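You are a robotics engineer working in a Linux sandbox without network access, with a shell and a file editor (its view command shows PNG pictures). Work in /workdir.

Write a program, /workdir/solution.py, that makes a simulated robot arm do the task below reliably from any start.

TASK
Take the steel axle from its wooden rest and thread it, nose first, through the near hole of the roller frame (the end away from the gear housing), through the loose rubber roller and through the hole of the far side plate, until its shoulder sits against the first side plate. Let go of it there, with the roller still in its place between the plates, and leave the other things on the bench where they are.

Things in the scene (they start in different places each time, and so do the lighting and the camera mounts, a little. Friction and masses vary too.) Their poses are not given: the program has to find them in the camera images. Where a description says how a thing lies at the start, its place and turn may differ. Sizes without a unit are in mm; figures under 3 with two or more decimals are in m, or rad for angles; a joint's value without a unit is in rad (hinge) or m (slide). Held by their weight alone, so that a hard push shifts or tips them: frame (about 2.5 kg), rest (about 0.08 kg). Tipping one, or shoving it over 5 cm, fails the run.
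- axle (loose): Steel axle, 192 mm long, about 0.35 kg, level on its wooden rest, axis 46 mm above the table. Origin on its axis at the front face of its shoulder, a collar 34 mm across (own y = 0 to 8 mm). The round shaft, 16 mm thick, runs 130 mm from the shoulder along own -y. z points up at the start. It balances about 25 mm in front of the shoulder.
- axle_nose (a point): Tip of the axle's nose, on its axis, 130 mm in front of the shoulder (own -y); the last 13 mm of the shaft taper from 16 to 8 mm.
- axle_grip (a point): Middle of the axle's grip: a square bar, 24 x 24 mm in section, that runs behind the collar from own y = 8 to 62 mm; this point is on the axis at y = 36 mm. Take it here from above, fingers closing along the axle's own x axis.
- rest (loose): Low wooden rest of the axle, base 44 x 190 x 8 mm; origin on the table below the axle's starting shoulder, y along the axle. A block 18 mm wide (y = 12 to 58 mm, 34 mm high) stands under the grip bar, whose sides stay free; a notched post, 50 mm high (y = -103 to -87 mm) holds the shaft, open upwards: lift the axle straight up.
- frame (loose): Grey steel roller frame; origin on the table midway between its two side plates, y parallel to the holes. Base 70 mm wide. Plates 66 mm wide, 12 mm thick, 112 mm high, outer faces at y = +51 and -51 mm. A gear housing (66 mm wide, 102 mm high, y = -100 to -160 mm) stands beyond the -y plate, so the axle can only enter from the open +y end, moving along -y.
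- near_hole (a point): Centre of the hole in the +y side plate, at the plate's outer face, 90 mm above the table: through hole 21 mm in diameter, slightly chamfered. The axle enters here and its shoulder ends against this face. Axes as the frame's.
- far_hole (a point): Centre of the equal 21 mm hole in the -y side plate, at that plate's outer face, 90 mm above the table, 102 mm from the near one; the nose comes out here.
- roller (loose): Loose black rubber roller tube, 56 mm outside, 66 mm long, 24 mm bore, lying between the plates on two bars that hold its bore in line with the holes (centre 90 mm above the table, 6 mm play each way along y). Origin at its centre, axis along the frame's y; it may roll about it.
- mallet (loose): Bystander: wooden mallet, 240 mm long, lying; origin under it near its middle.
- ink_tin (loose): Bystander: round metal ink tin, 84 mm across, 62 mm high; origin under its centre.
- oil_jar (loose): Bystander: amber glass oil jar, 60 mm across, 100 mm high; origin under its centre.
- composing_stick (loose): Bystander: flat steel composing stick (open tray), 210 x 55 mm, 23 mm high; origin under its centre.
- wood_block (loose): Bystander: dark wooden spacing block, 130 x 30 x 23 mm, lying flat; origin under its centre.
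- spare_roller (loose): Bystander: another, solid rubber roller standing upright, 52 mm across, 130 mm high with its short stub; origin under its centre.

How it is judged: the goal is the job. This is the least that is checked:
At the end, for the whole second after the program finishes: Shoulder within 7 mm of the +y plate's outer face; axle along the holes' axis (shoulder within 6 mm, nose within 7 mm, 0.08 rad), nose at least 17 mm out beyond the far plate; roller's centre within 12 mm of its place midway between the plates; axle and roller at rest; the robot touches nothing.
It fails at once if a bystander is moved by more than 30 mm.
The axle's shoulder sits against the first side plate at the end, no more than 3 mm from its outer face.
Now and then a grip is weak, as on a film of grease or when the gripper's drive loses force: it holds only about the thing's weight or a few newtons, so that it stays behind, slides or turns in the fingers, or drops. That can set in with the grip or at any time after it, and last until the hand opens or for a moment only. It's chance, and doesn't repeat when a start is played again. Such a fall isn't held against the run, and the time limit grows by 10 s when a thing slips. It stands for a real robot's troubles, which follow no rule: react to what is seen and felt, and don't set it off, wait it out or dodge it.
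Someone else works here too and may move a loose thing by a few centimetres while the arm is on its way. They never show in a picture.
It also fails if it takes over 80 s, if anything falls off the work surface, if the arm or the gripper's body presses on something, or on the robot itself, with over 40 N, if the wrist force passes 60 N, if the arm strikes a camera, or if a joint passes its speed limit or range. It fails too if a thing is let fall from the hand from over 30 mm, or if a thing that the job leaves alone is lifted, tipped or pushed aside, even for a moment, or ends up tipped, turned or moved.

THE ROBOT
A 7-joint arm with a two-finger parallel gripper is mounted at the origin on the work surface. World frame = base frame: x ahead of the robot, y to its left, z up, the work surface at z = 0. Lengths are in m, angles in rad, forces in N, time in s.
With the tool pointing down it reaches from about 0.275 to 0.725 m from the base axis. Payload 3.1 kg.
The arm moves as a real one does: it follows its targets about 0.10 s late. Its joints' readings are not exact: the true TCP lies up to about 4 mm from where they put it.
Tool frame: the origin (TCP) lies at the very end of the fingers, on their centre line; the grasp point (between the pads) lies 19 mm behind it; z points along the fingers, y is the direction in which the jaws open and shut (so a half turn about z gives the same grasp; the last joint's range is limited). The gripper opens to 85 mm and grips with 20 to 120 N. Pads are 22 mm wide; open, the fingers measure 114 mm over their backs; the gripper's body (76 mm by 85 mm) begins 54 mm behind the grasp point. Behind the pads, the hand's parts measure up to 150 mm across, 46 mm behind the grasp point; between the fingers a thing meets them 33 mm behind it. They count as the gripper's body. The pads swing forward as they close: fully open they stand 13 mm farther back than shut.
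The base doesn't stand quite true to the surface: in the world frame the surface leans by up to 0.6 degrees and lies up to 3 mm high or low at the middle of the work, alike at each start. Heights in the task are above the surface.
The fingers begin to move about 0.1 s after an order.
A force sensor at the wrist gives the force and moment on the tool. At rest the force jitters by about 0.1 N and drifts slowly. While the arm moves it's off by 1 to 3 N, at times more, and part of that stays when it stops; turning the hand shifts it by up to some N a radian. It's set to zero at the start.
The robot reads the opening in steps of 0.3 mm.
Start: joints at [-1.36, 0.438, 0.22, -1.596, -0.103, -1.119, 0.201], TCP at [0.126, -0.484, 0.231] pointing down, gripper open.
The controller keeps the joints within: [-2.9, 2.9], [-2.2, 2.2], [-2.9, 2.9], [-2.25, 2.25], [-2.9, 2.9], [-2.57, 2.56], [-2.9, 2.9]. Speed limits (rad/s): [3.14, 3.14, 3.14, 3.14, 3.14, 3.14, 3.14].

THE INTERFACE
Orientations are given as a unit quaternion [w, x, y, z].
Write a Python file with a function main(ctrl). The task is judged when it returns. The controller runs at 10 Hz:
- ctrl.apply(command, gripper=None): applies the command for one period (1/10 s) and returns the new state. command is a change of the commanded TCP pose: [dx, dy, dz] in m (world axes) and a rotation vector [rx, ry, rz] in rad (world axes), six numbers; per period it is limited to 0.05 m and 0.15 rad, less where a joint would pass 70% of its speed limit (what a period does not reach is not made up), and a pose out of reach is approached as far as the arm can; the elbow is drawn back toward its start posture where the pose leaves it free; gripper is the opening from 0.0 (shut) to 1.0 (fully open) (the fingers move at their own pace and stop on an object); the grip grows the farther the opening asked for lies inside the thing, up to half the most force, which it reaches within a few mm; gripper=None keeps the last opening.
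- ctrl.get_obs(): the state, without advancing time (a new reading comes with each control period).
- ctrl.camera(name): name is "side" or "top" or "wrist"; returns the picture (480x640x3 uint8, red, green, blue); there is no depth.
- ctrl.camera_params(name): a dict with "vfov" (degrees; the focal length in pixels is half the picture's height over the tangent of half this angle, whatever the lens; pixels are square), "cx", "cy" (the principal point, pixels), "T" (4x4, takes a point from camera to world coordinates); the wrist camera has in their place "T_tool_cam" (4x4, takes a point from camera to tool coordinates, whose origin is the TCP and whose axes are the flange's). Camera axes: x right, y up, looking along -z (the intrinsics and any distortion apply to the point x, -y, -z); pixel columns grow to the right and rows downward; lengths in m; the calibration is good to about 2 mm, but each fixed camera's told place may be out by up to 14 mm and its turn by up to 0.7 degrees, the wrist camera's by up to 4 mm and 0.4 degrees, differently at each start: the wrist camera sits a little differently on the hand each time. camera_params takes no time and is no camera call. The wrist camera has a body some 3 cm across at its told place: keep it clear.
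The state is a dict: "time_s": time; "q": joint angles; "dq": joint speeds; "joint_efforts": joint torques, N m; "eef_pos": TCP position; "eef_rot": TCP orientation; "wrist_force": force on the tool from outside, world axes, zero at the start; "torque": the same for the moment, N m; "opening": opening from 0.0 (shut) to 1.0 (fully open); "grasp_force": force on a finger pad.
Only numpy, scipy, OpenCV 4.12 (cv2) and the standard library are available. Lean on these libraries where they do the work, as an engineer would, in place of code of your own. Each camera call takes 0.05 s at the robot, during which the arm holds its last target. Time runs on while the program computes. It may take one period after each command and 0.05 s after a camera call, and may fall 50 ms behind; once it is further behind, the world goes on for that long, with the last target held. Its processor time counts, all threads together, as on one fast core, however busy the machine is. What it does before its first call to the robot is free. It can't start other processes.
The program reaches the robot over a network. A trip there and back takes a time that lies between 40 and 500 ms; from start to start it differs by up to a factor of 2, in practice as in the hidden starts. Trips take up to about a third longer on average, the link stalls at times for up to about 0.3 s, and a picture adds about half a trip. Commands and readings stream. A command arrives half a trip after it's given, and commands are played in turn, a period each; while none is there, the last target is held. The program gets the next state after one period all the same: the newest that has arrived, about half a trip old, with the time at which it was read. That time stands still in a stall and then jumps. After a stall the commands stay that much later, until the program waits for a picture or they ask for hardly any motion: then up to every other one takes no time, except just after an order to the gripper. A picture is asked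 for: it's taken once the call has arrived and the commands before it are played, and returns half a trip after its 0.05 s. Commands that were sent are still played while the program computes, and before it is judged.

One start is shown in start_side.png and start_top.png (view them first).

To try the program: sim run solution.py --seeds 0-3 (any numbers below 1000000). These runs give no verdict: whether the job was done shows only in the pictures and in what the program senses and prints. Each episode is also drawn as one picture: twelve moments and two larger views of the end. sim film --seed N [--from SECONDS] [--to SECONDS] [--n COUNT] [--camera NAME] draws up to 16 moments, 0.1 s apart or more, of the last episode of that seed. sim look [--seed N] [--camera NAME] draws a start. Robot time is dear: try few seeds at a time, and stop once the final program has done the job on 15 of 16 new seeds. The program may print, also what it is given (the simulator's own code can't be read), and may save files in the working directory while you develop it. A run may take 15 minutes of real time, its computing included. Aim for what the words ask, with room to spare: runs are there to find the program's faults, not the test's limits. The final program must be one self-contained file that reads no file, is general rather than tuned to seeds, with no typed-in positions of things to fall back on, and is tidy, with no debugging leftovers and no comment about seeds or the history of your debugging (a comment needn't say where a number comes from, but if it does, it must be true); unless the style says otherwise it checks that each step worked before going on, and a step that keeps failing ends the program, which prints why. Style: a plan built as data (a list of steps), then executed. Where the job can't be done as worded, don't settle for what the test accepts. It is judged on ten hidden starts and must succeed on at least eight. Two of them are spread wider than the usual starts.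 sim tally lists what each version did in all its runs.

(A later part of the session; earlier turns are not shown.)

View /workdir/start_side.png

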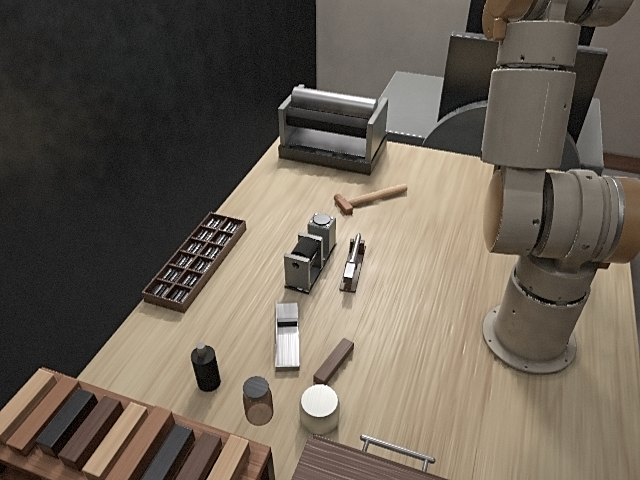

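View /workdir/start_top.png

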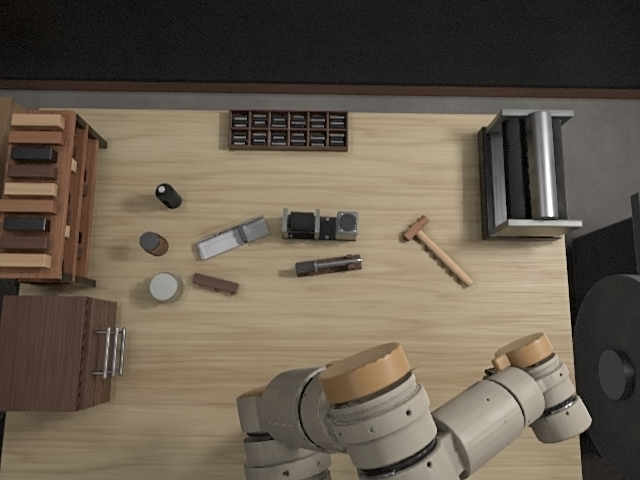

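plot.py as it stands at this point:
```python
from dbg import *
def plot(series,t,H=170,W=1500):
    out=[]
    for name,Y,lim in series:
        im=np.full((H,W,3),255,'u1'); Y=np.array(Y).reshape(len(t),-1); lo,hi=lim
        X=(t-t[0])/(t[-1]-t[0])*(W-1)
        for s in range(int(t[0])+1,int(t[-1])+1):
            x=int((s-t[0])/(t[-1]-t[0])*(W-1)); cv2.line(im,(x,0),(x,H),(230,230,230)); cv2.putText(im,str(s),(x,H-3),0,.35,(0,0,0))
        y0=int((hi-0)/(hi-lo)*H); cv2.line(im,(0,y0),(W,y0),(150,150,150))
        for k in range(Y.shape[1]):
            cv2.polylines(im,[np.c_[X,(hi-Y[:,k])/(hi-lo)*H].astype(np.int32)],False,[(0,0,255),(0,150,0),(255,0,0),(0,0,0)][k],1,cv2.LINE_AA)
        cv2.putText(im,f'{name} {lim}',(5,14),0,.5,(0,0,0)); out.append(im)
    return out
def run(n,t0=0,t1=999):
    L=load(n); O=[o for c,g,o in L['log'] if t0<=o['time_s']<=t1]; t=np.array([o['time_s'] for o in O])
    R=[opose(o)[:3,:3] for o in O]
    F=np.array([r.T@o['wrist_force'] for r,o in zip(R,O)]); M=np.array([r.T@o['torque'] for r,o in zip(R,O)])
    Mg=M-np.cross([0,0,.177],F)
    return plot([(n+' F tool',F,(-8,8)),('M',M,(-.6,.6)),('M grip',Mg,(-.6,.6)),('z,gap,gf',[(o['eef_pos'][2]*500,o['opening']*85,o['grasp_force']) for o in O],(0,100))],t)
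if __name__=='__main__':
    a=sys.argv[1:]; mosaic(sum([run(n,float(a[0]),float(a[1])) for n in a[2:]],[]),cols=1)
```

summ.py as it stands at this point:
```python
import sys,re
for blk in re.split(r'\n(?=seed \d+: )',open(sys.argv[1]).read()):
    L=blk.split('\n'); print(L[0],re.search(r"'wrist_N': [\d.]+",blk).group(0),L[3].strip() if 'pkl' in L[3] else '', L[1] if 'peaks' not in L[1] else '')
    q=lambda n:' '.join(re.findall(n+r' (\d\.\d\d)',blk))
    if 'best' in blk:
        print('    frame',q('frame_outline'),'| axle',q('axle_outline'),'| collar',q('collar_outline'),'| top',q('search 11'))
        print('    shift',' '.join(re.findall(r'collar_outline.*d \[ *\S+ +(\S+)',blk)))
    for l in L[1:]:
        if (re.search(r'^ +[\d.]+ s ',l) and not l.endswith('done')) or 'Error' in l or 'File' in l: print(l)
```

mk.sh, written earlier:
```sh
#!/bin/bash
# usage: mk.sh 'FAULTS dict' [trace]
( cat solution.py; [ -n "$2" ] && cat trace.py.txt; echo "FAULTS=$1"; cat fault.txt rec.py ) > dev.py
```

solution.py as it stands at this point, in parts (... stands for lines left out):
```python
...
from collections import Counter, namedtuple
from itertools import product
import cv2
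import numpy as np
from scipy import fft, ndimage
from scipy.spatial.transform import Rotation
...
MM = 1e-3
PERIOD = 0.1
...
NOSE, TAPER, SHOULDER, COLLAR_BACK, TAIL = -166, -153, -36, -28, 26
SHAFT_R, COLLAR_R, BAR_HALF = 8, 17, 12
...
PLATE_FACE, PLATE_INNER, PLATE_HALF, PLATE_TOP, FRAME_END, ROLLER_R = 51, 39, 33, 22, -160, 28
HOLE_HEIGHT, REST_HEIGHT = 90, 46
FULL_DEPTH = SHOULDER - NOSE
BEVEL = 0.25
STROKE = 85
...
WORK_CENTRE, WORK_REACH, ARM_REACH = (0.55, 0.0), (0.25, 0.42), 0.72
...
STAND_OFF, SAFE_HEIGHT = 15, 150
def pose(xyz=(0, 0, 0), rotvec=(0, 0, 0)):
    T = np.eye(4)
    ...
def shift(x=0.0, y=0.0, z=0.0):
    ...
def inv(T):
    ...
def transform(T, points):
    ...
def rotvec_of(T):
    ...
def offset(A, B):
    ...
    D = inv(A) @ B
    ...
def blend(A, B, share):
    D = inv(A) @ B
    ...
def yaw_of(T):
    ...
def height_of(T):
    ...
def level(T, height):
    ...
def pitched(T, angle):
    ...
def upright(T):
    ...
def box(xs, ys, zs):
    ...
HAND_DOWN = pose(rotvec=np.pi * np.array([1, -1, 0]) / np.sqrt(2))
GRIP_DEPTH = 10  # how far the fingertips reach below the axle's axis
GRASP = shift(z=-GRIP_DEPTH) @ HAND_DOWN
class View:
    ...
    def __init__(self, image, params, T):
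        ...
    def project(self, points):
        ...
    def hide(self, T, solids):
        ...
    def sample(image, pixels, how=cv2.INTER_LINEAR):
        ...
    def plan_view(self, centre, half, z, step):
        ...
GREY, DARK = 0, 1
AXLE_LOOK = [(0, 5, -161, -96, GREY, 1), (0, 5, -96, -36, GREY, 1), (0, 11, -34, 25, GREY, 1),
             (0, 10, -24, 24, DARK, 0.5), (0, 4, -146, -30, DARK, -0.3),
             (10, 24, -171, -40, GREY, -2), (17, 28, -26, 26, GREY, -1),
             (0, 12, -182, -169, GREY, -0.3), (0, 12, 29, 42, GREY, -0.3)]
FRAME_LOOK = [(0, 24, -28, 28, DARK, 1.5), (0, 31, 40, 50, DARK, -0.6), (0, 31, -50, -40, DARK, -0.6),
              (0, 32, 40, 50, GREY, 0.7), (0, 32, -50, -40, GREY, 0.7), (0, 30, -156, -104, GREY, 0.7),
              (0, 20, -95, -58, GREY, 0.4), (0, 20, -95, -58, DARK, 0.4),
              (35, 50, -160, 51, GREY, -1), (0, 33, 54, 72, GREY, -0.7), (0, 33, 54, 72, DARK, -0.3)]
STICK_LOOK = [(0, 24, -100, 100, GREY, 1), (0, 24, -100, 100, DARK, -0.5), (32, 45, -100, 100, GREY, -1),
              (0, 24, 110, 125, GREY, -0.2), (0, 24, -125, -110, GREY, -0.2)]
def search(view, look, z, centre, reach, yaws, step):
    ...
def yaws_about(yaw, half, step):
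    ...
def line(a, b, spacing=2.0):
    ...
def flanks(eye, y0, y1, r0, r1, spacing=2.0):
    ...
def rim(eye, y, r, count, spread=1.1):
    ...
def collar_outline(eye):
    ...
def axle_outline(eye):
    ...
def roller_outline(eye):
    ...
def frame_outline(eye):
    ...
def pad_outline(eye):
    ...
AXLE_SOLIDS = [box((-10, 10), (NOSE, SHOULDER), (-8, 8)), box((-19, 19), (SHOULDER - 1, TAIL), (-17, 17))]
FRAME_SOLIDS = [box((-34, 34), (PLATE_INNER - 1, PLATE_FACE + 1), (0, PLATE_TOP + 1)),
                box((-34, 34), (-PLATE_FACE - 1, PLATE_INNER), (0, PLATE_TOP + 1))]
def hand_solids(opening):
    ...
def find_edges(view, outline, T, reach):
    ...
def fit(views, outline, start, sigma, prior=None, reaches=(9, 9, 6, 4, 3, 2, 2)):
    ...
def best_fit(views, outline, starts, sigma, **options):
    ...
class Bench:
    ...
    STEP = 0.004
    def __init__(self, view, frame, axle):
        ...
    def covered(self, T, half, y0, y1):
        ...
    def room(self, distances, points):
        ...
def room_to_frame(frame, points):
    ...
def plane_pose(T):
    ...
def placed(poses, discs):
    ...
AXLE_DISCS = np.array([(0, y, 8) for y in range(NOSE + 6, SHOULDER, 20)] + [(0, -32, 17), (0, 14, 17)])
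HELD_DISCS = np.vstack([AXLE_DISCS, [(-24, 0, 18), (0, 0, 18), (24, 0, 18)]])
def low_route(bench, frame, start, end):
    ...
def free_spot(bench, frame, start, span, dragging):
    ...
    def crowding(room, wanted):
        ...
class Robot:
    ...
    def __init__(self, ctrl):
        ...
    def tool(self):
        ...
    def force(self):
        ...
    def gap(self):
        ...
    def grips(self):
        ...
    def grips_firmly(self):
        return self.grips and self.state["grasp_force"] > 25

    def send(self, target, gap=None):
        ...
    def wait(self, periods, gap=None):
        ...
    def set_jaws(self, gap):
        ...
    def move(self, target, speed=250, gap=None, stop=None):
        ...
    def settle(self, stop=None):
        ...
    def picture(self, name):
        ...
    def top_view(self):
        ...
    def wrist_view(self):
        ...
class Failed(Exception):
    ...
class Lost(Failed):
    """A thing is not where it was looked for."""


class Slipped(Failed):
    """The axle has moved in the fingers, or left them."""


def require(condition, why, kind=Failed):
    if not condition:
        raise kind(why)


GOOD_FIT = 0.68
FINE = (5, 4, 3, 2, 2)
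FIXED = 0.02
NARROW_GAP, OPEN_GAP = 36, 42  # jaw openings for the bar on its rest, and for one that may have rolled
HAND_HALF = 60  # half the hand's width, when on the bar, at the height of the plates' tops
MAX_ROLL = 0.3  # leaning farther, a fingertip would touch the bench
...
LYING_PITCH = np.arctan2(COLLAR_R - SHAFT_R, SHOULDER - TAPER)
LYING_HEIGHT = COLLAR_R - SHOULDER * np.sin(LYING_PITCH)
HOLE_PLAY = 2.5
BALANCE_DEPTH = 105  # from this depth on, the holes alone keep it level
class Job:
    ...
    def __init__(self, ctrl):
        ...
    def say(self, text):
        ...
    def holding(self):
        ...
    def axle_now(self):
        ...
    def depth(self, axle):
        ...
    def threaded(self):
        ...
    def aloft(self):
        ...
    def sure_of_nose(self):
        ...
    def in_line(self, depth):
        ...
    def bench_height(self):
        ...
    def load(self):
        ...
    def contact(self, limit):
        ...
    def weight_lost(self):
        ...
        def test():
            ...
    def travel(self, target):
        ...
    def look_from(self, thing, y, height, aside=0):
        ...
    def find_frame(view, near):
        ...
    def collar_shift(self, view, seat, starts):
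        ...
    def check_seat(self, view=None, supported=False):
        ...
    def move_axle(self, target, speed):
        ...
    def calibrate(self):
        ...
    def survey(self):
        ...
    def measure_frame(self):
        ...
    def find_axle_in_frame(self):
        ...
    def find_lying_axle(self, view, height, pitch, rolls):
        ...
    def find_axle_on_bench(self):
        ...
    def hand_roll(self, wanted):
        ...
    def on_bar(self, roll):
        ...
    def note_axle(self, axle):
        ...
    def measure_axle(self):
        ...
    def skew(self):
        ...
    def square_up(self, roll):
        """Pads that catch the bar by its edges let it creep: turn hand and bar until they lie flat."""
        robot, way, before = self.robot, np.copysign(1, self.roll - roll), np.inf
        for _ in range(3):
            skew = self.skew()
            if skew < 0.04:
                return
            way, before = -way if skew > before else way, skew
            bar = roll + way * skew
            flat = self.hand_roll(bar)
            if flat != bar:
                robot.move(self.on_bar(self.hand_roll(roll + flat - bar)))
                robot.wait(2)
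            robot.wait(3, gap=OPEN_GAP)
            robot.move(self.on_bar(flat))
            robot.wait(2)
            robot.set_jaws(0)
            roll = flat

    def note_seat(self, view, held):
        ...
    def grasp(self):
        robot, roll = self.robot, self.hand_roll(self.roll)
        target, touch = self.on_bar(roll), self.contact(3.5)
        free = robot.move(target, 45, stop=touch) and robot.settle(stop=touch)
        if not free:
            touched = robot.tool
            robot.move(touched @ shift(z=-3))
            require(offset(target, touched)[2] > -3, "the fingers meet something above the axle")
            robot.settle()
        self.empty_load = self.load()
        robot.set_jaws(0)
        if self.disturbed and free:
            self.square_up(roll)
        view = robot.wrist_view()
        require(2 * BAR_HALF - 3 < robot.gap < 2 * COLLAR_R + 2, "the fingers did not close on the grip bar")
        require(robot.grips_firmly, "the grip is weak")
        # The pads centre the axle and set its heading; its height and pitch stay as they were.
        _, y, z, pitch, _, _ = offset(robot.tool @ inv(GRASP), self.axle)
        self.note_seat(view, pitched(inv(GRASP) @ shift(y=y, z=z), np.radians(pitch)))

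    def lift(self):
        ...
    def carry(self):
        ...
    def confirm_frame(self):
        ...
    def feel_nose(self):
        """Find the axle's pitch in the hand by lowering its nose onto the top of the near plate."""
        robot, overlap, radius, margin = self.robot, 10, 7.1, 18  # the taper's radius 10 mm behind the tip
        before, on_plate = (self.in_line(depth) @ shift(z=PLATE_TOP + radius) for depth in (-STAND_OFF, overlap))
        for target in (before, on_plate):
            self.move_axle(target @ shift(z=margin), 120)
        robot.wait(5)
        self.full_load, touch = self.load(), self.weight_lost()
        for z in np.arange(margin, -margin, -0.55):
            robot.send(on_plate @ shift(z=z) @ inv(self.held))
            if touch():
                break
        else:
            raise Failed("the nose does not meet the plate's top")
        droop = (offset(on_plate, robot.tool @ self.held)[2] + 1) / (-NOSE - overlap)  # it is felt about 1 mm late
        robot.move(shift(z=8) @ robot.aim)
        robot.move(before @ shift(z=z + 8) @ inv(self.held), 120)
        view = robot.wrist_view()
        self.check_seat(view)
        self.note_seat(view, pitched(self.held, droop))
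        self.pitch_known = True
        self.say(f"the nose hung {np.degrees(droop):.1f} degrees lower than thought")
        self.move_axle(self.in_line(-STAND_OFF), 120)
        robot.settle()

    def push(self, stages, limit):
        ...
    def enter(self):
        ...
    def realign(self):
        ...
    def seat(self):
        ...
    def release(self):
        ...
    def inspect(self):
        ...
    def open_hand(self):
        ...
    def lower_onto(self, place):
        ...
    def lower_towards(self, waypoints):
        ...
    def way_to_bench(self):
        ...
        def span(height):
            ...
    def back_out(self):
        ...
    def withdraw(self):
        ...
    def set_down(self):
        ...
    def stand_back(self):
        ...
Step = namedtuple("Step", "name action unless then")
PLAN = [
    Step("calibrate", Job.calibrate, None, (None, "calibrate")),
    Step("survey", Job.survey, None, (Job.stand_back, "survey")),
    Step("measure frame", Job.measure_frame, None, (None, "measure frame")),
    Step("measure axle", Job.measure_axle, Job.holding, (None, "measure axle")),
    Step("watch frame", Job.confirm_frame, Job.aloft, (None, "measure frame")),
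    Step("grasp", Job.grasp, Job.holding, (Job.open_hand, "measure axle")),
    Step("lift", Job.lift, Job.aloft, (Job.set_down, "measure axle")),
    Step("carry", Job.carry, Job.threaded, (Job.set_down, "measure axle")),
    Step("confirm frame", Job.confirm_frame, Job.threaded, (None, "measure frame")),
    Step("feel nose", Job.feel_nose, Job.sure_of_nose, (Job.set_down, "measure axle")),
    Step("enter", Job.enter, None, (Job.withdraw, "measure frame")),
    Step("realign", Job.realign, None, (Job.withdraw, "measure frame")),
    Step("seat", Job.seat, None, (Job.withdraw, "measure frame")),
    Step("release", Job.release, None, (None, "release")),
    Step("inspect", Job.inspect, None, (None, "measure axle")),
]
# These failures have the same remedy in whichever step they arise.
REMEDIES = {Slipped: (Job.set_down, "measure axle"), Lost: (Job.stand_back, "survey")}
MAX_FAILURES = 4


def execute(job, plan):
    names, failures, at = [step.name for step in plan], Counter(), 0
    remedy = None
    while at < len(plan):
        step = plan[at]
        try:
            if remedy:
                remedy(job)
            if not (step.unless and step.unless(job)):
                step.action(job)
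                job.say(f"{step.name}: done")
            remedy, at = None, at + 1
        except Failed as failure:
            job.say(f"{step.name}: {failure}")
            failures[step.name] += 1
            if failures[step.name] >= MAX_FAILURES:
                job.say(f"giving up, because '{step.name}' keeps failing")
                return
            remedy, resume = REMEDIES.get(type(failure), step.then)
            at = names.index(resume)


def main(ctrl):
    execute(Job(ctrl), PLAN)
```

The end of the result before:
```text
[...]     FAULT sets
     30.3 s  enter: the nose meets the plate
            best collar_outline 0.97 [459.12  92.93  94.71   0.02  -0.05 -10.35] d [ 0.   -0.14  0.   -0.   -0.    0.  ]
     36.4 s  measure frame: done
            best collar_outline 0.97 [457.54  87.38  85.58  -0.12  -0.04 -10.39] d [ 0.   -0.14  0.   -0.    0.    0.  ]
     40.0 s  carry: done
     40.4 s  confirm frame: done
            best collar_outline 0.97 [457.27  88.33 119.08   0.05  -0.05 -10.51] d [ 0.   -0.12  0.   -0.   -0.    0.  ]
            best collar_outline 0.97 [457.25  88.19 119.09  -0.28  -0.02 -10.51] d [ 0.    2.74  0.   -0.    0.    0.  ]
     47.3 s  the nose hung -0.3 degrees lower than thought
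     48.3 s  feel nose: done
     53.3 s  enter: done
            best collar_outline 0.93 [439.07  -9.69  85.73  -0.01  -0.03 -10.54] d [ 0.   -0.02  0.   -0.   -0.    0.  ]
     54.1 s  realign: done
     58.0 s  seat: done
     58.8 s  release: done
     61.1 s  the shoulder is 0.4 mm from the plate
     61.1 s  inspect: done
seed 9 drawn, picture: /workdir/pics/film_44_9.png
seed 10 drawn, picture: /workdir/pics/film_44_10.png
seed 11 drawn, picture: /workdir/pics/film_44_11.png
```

```bash
cd /workdir; python3 - <<'E'
from plot import *
for n in ('875da','09bee','61a09'):
    L=load(n); print(n)
    O=[(g,o) for c,g,o in L['log']]
    gf=np.array([o['grasp_force'] for g,o in O])
    for i in range(1,len(O)):
        if gf[i-1]>50 and gf[i]<45 and O[i][0] is None and all(O[k][0] in (None,0) for k in range(i-5,i+1)):
            for g,o in O[i-3:i+6]: print('   %.1f'%o['time_s'],g,o['wrist_force'],'z %.1f gap %.1f gf %.1f'%(o['eef_pos'][2]*1e3,o['opening']*85,o['grasp_force']))
            print()
mosaic(run('875da',12,40)[::3]+run('09bee',12,40)[::3]+run('61a09',28,48)[::3],cols=1)
E
```

View /workdir/m.png

```text
875da
   24.3 None [ 0.86 -0.74  8.94] z 30.6 gap 22.9 gf 60.7
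   24.4 None [ 0.92 -0.79  8.98] z 30.6 gap 22.9 gf 60.7
   24.5 None [ 1.42 -1.24  6.48] z 30.4 gap 22.9 gf 60.7
   24.6 None [ 1.14 -1.45  3.23] z 30.2 gap 23.2 gf 35.7
   24.7 None [-1.32  0.11 -3.02] z 31.4 gap 23.2 gf 33.2
   24.8 None [-0.93 -0.04 -1.6 ] z 38.1 gap 23.2 gf 32.0
   24.9 None [-0.22 -0.29 -2.86] z 41.4 gap 22.7 gf 65.8
   25.0 None [-0.38 -0.04 -3.26] z 41.7 gap 22.7 gf 65.8
   25.4 None [-0.35 -0.35 -3.24] z 42.6 gap 22.7 gf 65.8

09bee
61a09
```

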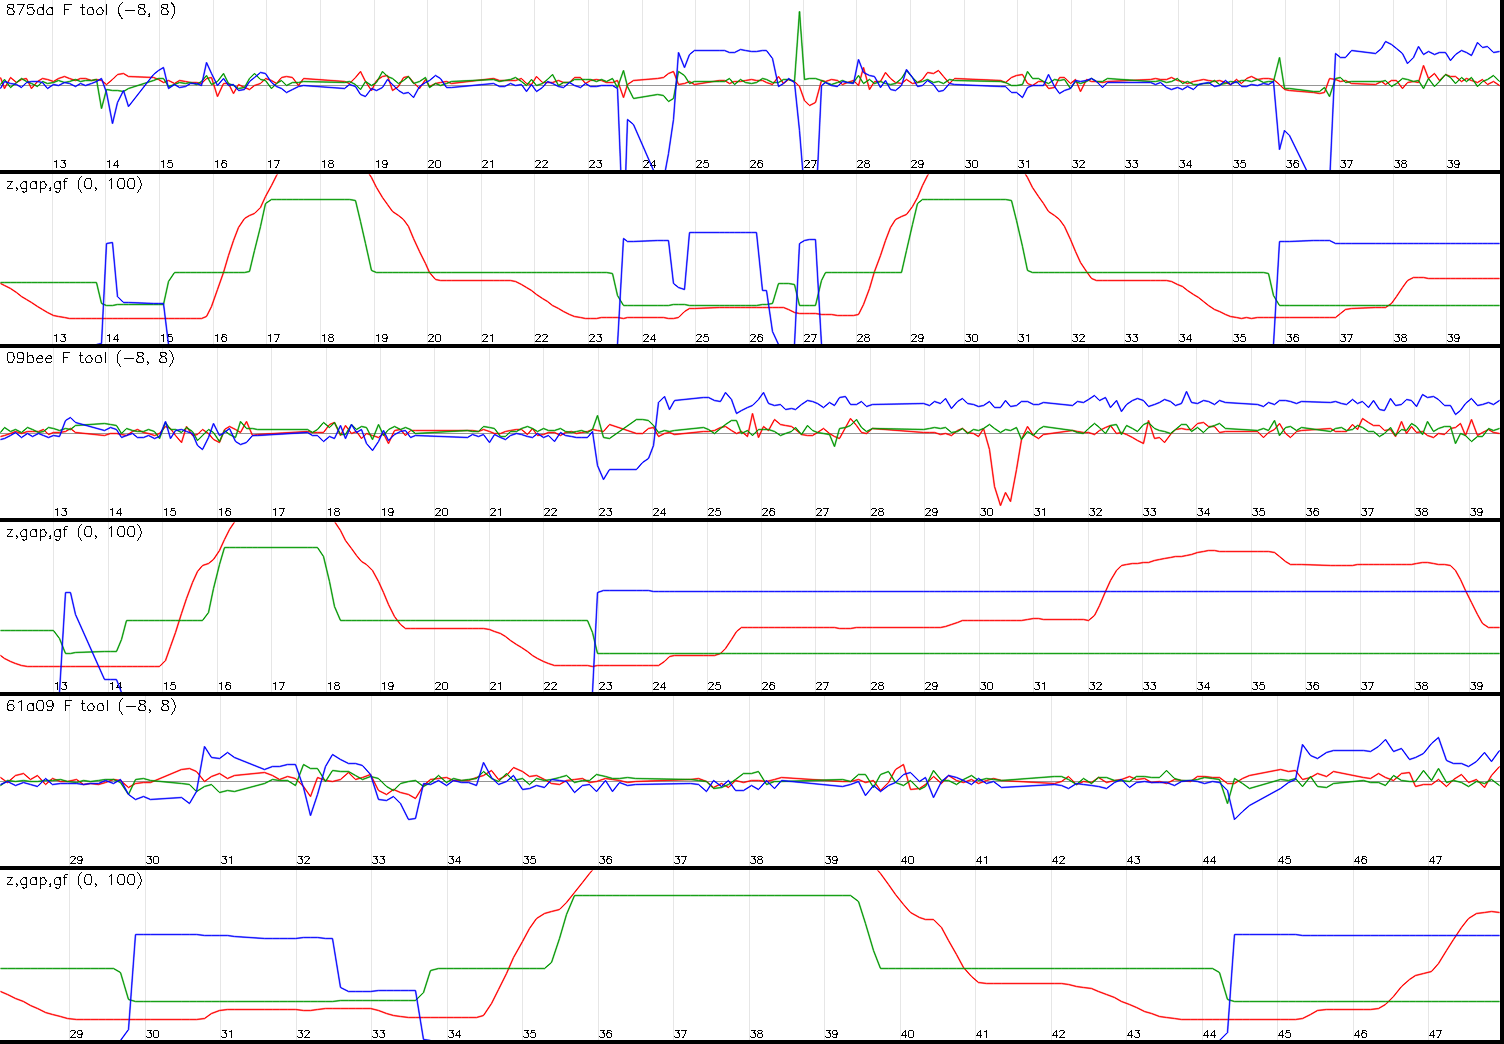

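```bash
cd /workdir; python3 - <<'E'
s=open('solution.py').read()
def rep(a,b,n=1):
    global s
    assert s.count(a)>=1,a
    s=s.replace(a,b)
def between(a,b,new):
    global s
    i=s.index(a); j=s.index(b,i); s=s[:i]+new+s[j:]
rep('self.state["grasp_force"] > 25','self.state["grasp_force"] > 40')
rep('''def require(''','''class WeakGrip(Failed):
    """The fingers have closed on the bar, but without force."""


def require(''')
rep('"the grip is weak")','"the grip is weak", WeakGrip)')
rep("            roll = flat\n","            self.roll = roll = flat\n")
rep('''        self.say(f"the nose hung {np.degrees(droop):.1f} degrees lower than thought")\n''','')
between("# These failures have","def main(",'''# These failures have the same remedy in whichever step they arise.
REMEDIES = {
    Slipped: (Job.set_down, "measure axle"),
    WeakGrip: (Job.open_hand, "grasp"),
    Lost: (Job.stand_back, "survey"),
}
MAX_FAILURES = 4
TIME_LIMIT, TIME_PER_SLIP, SHORTEST_RETRY = 80, 10, 16


def execute(job, plan):
    names, failures = [step.name for step in plan], Counter()
    at, remedy, deadline = 0, None, TIME_LIMIT
    while at < len(plan):
        step = plan[at]
        try:
            if remedy:
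                remedy(job)
            if not (step.unless and step.unless(job)):
                step.action(job)
                job.say(f"{step.name}: done")
            at, remedy = at + 1, None
        except Failed as failure:
            job.say(f"{step.name}: {failure}")
            failures[step.name] += 1
            deadline += TIME_PER_SLIP * isinstance(failure, Slipped)
            if failures[step.name] >= MAX_FAILURES:
                return job.say(f"giving up, because '{step.name}' keeps failing")
            if job.robot.state["time_s"] + SHORTEST_RETRY > deadline:
                return job.say("giving up, because there is no time for another try")
            remedy, resume = REMEDIES.get(type(failure), step.then)
            at = names.index(resume)


''')
open('solution.py','w').write(s)
E
awk 'length>120{print FILENAME": "FNR}' solution.py; sed -n '1,60p;245,2000p' solution.py | head -330
```

```bash
cd /workdir; ./mk.sh "{}" 1; (for s in 17 23 25 27; do sim run dev.py --seeds $s; done) > log2.txt; python3 summ.py log2.txt; grep -B1 -e "carry: done" log2.txt | cut -c1-120; grep drawn log2.txt
```

```text
"""Thread the steel axle through the roller frame.

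The top camera finds the things roughly. The wrist camera measures the frame, the axle and the
axle's seat in the fingers by fitting their known outlines to edges in the picture. The wrist's
force sensor guards the moves and steers the axle in the holes. PLAN, at the end, lists the steps.
"""
from collections import Counter, namedtuple
from itertools import product

import cv2
import numpy as np
from scipy import fft, ndimage
from scipy.spatial.transform import Rotation

cv2.setNumThreads(1)

# ------------------------------------------------------------------ geometry
# Poses are 4x4 matrices in m; sizes are in mm, in the thing's own axes.
MM = 1e-3
PERIOD = 0.1
# The axle's origin is taken at its grip point.
NOSE, TAPER, SHOULDER, COLLAR_BACK, TAIL = -166, -153, -36, -28, 26
SHAFT_R, COLLAR_R, BAR_HALF = 8, 17, 12
# The frame's origin is taken on the holes' axis, midway between the plates.
PLATE_FACE, PLATE_INNER, PLATE_HALF, PLATE_TOP, FRAME_END, ROLLER_R = 51, 39, 33, 22, -160, 28
HOLE_HEIGHT, REST_HEIGHT = 90, 46
FULL_DEPTH = SHOULDER - NOSE
BEVEL = 0.25
STROKE = 85
# The part of the bench that is searched, and the arm's reach (m).
WORK_CENTRE, WORK_REACH, ARM_REACH = (0.55, 0.0), (0.25, 0.42), 0.72
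# The nose waits this far before the plate; above this height the fingertips clear everything.
STAND_OFF, SAFE_HEIGHT = 15, 150


def pose(xyz=(0, 0, 0), rotvec=(0, 0, 0)):
    T = np.eye(4)
    T[:3, :3] = Rotation.from_rotvec(rotvec).as_matrix()
    T[:3, 3] = xyz
    return T


def shift(x=0.0, y=0.0, z=0.0):
    """A translation given in mm."""
    return pose(np.array([x, y, z]) * MM)


def inv(T):
    return np.linalg.inv(T)


def transform(T, points):
    return np.asarray(points) @ T[:3, :3].T + T[:3, 3]


def rotvec_of(T):
    return Rotation.from_matrix(T[:3, :3]).as_rotvec()


def offset(A, B):
FRAME_SOLIDS = [box((-34, 34), (PLATE_INNER - 1, PLATE_FACE + 1), (0, PLATE_TOP + 1)),
                box((-34, 34), (-PLATE_FACE - 1, PLATE_INNER), (0, PLATE_TOP + 1))]


def hand_solids(opening):
    """Boxes, in the tool's axes, around the parts of the hand that the wrist camera sees."""
    gap, back = opening * STROKE / 2 - 1, 13 * opening ** 2
    return [box((-36, 36), (-45, 45), (-100, -94)),
            *(box((-13, 13), (s * gap, s * (gap + 17)), (-42 - back, 1 - back)) for s in (-1, 1)),
            *(box((-19, 19), (s * gap, s * 80), (-75, -36 - back)) for s in (-1, 1))]


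def find_edges(view, outline, T, reach):
    """For each visible outline point: the offset (pixels) of the picture's edge, a weight and the Jacobian."""
    pieces = outline(transform(inv(T), view.T[:3, 3]) / MM)
    points, tangents = (np.vstack(part) * MM for part in zip(*pieces))
    at = view.project(transform(T, points))
    along = view.project(transform(T, points + 0.1 * tangents)) - at
    along /= np.linalg.norm(along, axis=1, keepdims=True) + 1e-9
    across = along[:, ::-1] * [-1, 1]
    steps = np.arange(-reach - 1.5, reach + 2, 0.5)
    pixels = at[:, None] + steps[:, None] * across[:, None]
    profile = sum(view.sample(view.rgb, pixels + k * along[:, None]) for k in (-1.5, 0, 1.5)) / 3
    slope = profile[:, 2:] - profile[:, :-2]
    strength = np.sqrt((slope ** 2).mean(-1) + 4 * (slope[..., 0] - slope[..., 2]) ** 2)
    left, mid, right = strength[:, :-2], strength[:, 1:-1], strength[:, 2:]
    appeal = np.sqrt(mid) * np.exp(-(steps[2:-2] / reach) ** 2) * ((mid >= left) & (mid > right))
    pick = np.arange(len(at)), appeal.argmax(1)
    bend = np.minimum(left[pick] - 2 * mid[pick] + right[pick], -1e-6)
    error = steps[2:-2][pick[1]] + np.clip(0.25 * (left[pick] - right[pick]) / bend, -0.5, 0.5)
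    weight = np.clip((mid[pick] - 2.5) / 5, 0, 1) * (appeal[pick] > 0)
    nudges = np.diag([MM] * 3 + [np.radians(1)] * 3) * 0.01
    jacobian = np.stack([((view.project(transform(T, points + n[:3] + np.cross(n[3:], points))) - at) * across).sum(1)
                         for n in nudges], 1) / 0.01
    seen = view.sample(view.clear, at[:, None], cv2.INTER_NEAREST)[:, 0] > 0
    return error[seen], weight[seen], jacobian[seen]


def fit(views, outline, start, sigma, prior=None, reaches=(9, 9, 6, 4, 3, 2, 2)):
    """Fit an outline to the pictures' edges; sigma (mm, degrees) is how far it may lie from the prior.

    Returns the share of the visible outline that lies on an edge, and the pose."""
    T, prior = start, start if prior is None else prior
    stiffness = 1 / np.square(sigma, dtype=float)
    for reach in reaches:
        error, weight, J = map(np.concatenate, zip(*(find_edges(view, outline, T, reach) for view in views)))
        if len(error) < 20:
            return 0.0, start
        move, pull = np.zeros(6), stiffness * offset(T, prior)
        for _ in range(4):
            w = weight / (1 + ((error - J @ move) / (0.3 * reach)) ** 2)
            move = np.linalg.solve(J.T @ (J * w[:, None]) + np.diag(stiffness), J.T @ (w * error) + pull)
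        T = T @ pose(move[:3] * MM, np.radians(move[3:]))
    return float(np.mean((np.abs(error - J @ move) < 1.2) & (weight > 0.2))), T


def best_fit(views, outline, starts, sigma, **options):
    return max((fit(views, outline, start, sigma, **options) for start in starts), key=lambda found: found[0])


# ----------------------------------------------------------------- free room
class Bench:
    """Where there is room, on a grid: distances (mm) to anything at all, and to the tall bystanders."""
    STEP = 0.004

    def __init__(self, view, frame, axle):
        self.error = np.zeros(2)  # how far the top camera misplaces things
        self.grid, _ = view.plan_view(WORK_CENTRE, np.add(WORK_REACH, 0.1), 0.02, self.STEP)
        rgb = view.sample(view.rgb, view.project(self.grid))
        light = rgb.sum(-1) + 10
        tint = rgb / light[..., None]
        around = cv2.medianBlur((light / 3.1).astype(np.uint8), 45) * 3.1
        taken = (np.linalg.norm(tint - np.median(tint, (0, 1)), axis=-1) > 0.022) | (light < 0.72 * around)
        taken = ndimage.binary_opening(ndimage.binary_closing(taken), np.ones((3, 3)))
        _, stick = search(view, STICK_LOOK, 0.02, WORK_CENTRE, WORK_REACH, yaws_about(0, 90, 5), 0.006)
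        known = (self.covered(stick, 42, -120, 120) | self.covered(axle, 40, NOSE - 20, TAIL + 20)
                 | self.covered(frame, 70, FRAME_END - 30, PLATE_FACE + 20))
        tall = ndimage.binary_opening(taken & ~known, cv2.getStructuringElement(cv2.MORPH_ELLIPSE, (11, 11)))
        self.to_any, self.to_tall = (ndimage.distance_transform_edt(~m) * self.STEP / MM for m in (taken, tall))

    def covered(self, T, half, y0, y1):
        x, y, _ = np.moveaxis(transform(inv(T), self.grid) / MM, -1, 0)
        return (np.abs(x) < half) & (y > y0) & (y < y1)

    def room(self, distances, points):
        cells = (points + self.error - self.grid[0, 0, :2]) / self.STEP
        return ndimage.map_coordinates(distances, [cells[..., 1], cells[..., 0]], order=1)


def room_to_frame(frame, points):
    """Distance (mm) from points in the plane to the frame's footprint."""
    x, y = np.moveaxis((points - frame[:2, 3]) @ frame[:2, :2] / MM, -1, 0)
    return np.hypot(np.maximum(np.abs(x) - 35, 0), np.maximum(np.maximum(y - PLATE_FACE, FRAME_END - y), 0))


def plane_pose(T):
    return np.array([T[0, 3], T[1, 3], yaw_of(T)])


def placed(poses, discs):
    """The centres of discs (x, y, radius in mm) at each of many plane poses (x, y, yaw)."""
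    c, s = np.cos(poses[..., 2:]), np.sin(poses[..., 2:])
    x, y = discs[:, 0] * MM, discs[:, 1] * MM
    return np.stack([poses[..., :1] + c * x - s * y, poses[..., 1:2] + s * x + c * y], -1)


# The axle and the fingers around it, as discs.
AXLE_DISCS = np.array([(0, y, 8) for y in range(NOSE + 6, SHOULDER, 20)] + [(0, -32, 17), (0, 14, 17)])
HELD_DISCS = np.vstack([AXLE_DISCS, [(-24, 0, 18), (0, 0, 18), (24, 0, 18)]])


def low_route(bench, frame, start, end):
    """A via pose (x, y, yaw) that takes the held axle round the frame at hole height, or None.

    Short ways are preferred, wide of tall things and over bare bench, in case the axle drops."""
    vias = np.array([plane_pose(end @ shift(x, y) @ pose(rotvec=(0, 0, np.radians(turn))))
                     for x, y, turn in product(range(-120, 121, 30), (-60, -30, 0, 20), range(-30, 31, 15))])
    vias = np.vstack([(plane_pose(start) + plane_pose(end)) / 2, vias[np.hypot(*vias[:, :2].T) < ARM_REACH]])
    paths = np.concatenate([np.linspace(plane_pose(start), vias, 20, axis=1),
                            np.linspace(vias, plane_pose(end), 20, axis=1)], 1)
    points = placed(paths, HELD_DISCS)
    room = (np.minimum(room_to_frame(frame, points), bench.room(bench.to_tall, points)) - HELD_DISCS[:, 2]).min(-1)
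    legs = np.linalg.norm(np.diff(points, axis=1), axis=-1).max(-1) / MM
    over_things = (bench.room(bench.to_any, points) < HELD_DISCS[:, 2] + 10).mean(-1)
    cost = (legs * (1 + 10 * np.exp(-room / 12) + 6 * over_things)[:, 1:]).sum(1)
    cost[room.min(1) < STAND_OFF - 7] = np.inf
    return vias[cost.argmin()] if np.isfinite(cost.min()) else None


def free_spot(bench, frame, start, span, dragging):
    """The plane pose nearby where the axle is best laid down.

    span (mm) is the level distance from grip to nose; a dragging nose must not be drawn through anything."""
    tip = np.array([(0, -span, 0)])
    nose = placed(plane_pose(start), tip)[0]
    moves = np.array(list(product(*[range(-140, 141, 20)] * 2, range(-75, 76, 15))), float)
    ends = np.c_[nose + moves[:, :2] * MM, yaw_of(start) + np.radians(moves[:, 2])]
    sweep = np.linspace([*nose, yaw_of(start)], ends, 12, axis=1)
    hands = np.concatenate([placed(sweep, -tip)[..., 0, :], sweep[..., 2:]], -1)
    spots = np.c_[placed(ends, np.array([(0, -NOSE, 0)]))[:, 0], ends[:, 2]]

    def crowding(room, wanted):
        return (np.maximum(wanted - room, 0) ** 2).reshape(len(ends), -1).max(1)

    lying, moving = placed(spots, HELD_DISCS), placed(hands, HELD_DISCS * [1, span / -NOSE, 1])
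    radius = np.hypot(*spots[:, :2].T)
    cost = (crowding(bench.room(bench.to_any, lying) - HELD_DISCS[:, 2], 22)
            + crowding(room_to_frame(frame, spots[:, None, :2]), 95)
            + crowding(room_to_frame(frame, lying) - HELD_DISCS[:, 2], 15)
            + 4 * crowding(np.minimum(room_to_frame(frame, moving), bench.room(bench.to_tall, moving))[:, 1:]
                           - HELD_DISCS[:, 2], 12)
            + 0.5 * np.hypot(*moves[:, :2].T) + 0.6 * np.abs(moves[:, 2])
            + 1e5 * ((radius > ARM_REACH - 0.02) | (radius < 0.33)))
    if dragging:
        trail = bench.room(bench.to_any, sweep[..., :2])
        cost += 8 * crowding(trail, np.minimum(trail[:, :1], 18))
        cost += 8 * np.hypot(*moves[:, :2].T) * (trail < 4).mean(1)
    return spots[cost.argmin()]


# --------------------------------------------------------------------- robot
class Robot:
    """Moves, gripper orders and pictures."""

    def __init__(self, ctrl):
        self.ctrl = ctrl
        self.state = ctrl.get_obs()
        self.aim = self.tool  # where the commands sent so far put the tool
        self.params = {name: ctrl.camera_params(name) for name in ("top", "wrist")}
        self.mount = np.array(self.params["wrist"]["T_tool_cam"])

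    @property
    def tool(self):
        return pose(self.state["eef_pos"], Rotation.from_quat(np.roll(self.state["eef_rot"], -1)).as_rotvec())

    @property
    def force(self):
        return np.array(self.state["wrist_force"])

    @property
    def gap(self):
        """The jaws' opening in mm."""
        return self.state["opening"] * STROKE

    @property
    def grips(self):
        """Whether the pads press on something as thick as the grip bar."""
        return self.gap > BAR_HALF and self.state["grasp_force"] > 0.2

    @property
    def grips_firmly(self):
        return self.grips and self.state["grasp_force"] > 40

    def send(self, target, gap=None):
        change = np.r_[target[:3, 3] - self.aim[:3, 3], rotvec_of(target @ inv(self.aim))]
        self.state = self.ctrl.apply(change, None if gap is None else gap / STROKE)
        self.aim = target

    def wait(self, periods, gap=None):
        for _ in range(periods):
            self.send(self.aim, gap)

    def set_jaws(self, gap):
        """Order an opening (mm) and wait until the fingers stand still."""
        start, readings = self.gap, {}
        for count in range(15):
            self.wait(1, gap)
            readings[self.state["time_s"]] = self.gap
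            last = list(readings.values())[-3:]
            if len(last) == 3 and np.ptp(last) < 0.5 and (abs(last[0] - start) > 0.5 or count >= 9):
                return

    def move(self, target, speed=250, gap=None, stop=None):
        """Go in a straight line at up to speed (mm/s). Returns False if stop() cut the move short."""
        start, way = self.aim, offset(self.aim, target)
        length, turn = np.linalg.norm(way[:3]), np.linalg.norm(way[3:])
        duration = max(1.5 * length / speed, 1.5 * turn / 50, np.sqrt(6 * length / 900), 0.2)
        for s in np.linspace(0, 1, int(np.ceil(duration / PERIOD)) + 1)[1:]:
            self.send(blend(start, target, s * s * (3 - 2 * s)), gap)
            if stop and stop():
                return False
        return True

    def settle(self, stop=None):
        """Wait until the arm stands still, and take up the difference between commands and readings."""
        still = 0
        for count in range(20):
            before = self.state["time_s"]
            self.wait(1)
            if stop and stop():
                return False
            if self.state["time_s"] > before:
                still = still + 1 if np.abs(self.state["dq"]).max() < 0.035 else 0
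            miss = np.linalg.norm(offset(self.aim, self.tool)[:3])
            if still >= 2 and count >= (4 if miss < 2.5 else 8):
                break
        self.aim = blend(self.aim, self.tool, 0.3 if miss < 2.5 else 1.0)
        return True

    def picture(self, name):
        image = self.ctrl.camera(name)
        self.state = self.ctrl.get_obs()
        return image

    def top_view(self):
        return View(self.picture("top"), self.params["top"], np.array(self.params["top"]["T"]))

    def wrist_view(self):
        view = View(self.picture("wrist"), self.params["wrist"], self.tool @ self.mount)
        view.hide(self.tool, hand_solids(self.state["opening"]))
        return view


# ----------------------------------------------------------------------- job
class Failed(Exception):
    """A step did not do what it should."""


class Lost(Failed):
    """A thing is not where it was looked for."""


class Slipped(Failed):
    """The axle has moved in the fingers, or left them."""


class WeakGrip(Failed):
    """The fingers have closed on the bar, but without force."""
```

```text
seed 17: ran (30.45 s, 0.51 s of it while the program computed) 'wrist_N': 8.37 d/r_859cb.pkl 
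    frame 0.94 0.96 1.00 0.94 | axle 0.94 0.95 0.92 | collar 0.97 0.90 0.90 0.93 | top 0.76 0.78 0.83 0.75 0.76
    shift 2.3 -0.14 -0.14 -0.13
     29.0 s  the shoulder is 0.4 mm from the plate
seed 23: ran (38.28 s, 0.62 s of it while the program computed) 'wrist_N': 9.37 d/r_6d282.pkl 
    frame 0.97 1.00 1.00 0.98 | axle 0.99 0.93 0.97 | collar 1.00 1.00 0.93 0.93 | top 0.75 0.77 0.89 0.39 0.76
    shift 2.84 -0.1 -0.1 -0.12
     36.7 s  the shoulder is 0.1 mm from the plate
seed 25: ran (35.14 s, 1.06 s of it while the program computed) 'wrist_N': 7.1 d/r_0b866.pkl 
    frame 0.97 0.99 1.00 0.96 | axle 0.93 0.97 1.00 | collar 0.93 1.00 0.93 0.97 | top 0.75 0.77 0.90 0.77 0.75
    shift 3.22 -0.02 -0.05 -0.03
     33.2 s  the shoulder is -0.1 mm from the plate
seed 27: ran (37.0 s, 0.45 s of it while the program computed) 'wrist_N': 6.94 d/r_cb68f.pkl 
    frame 0.97 1.00 1.00 0.98 | axle 0.97 0.98 0.98 | collar 1.00 1.00 0.97 0.97 | top 0.72 0.75 0.84 0.63 0.72
    shift 2.61 -0.07 -0.24 -0.23
     35.4 s  the shoulder is 0.1 mm from the plate
            best collar_outline 0.90 [496.35 -19.47  86.28   0.06  -0.1   -2.9 ] d [ 0.   -0.14  0.   -0.    0.    0.  ]
     16.2 s  carry: done
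--
            best collar_outline 0.93 [616.58 115.31  85.7   -0.     0.02   7.76] d [-0.  -0.1 -0.   0.  -0.  -0. ]
     22.8 s  carry: done
--
            best collar_outline 0.93 [453.67  32.79  85.85   0.08  -0.17  -2.82] d [ 0.   -0.05 -0.   -0.   -0.   -0.  ]
     19.9 s  carry: done
--
            best collar_outline 0.97 [711.64 275.9   84.47  -0.05   0.09  -3.14] d [ 0.   -0.24  0.    0.   -0.    0.  ]
     22.9 s  carry: done
seed 17 drawn, picture: /workdir/pics/film_45_17.png
seed 23 drawn, picture: /workdir/pics/film_46_23.png
seed 25 drawn, picture: /workdir/pics/film_47_25.png
seed 27 drawn, picture: /workdir/pics/film_48_27.png
```

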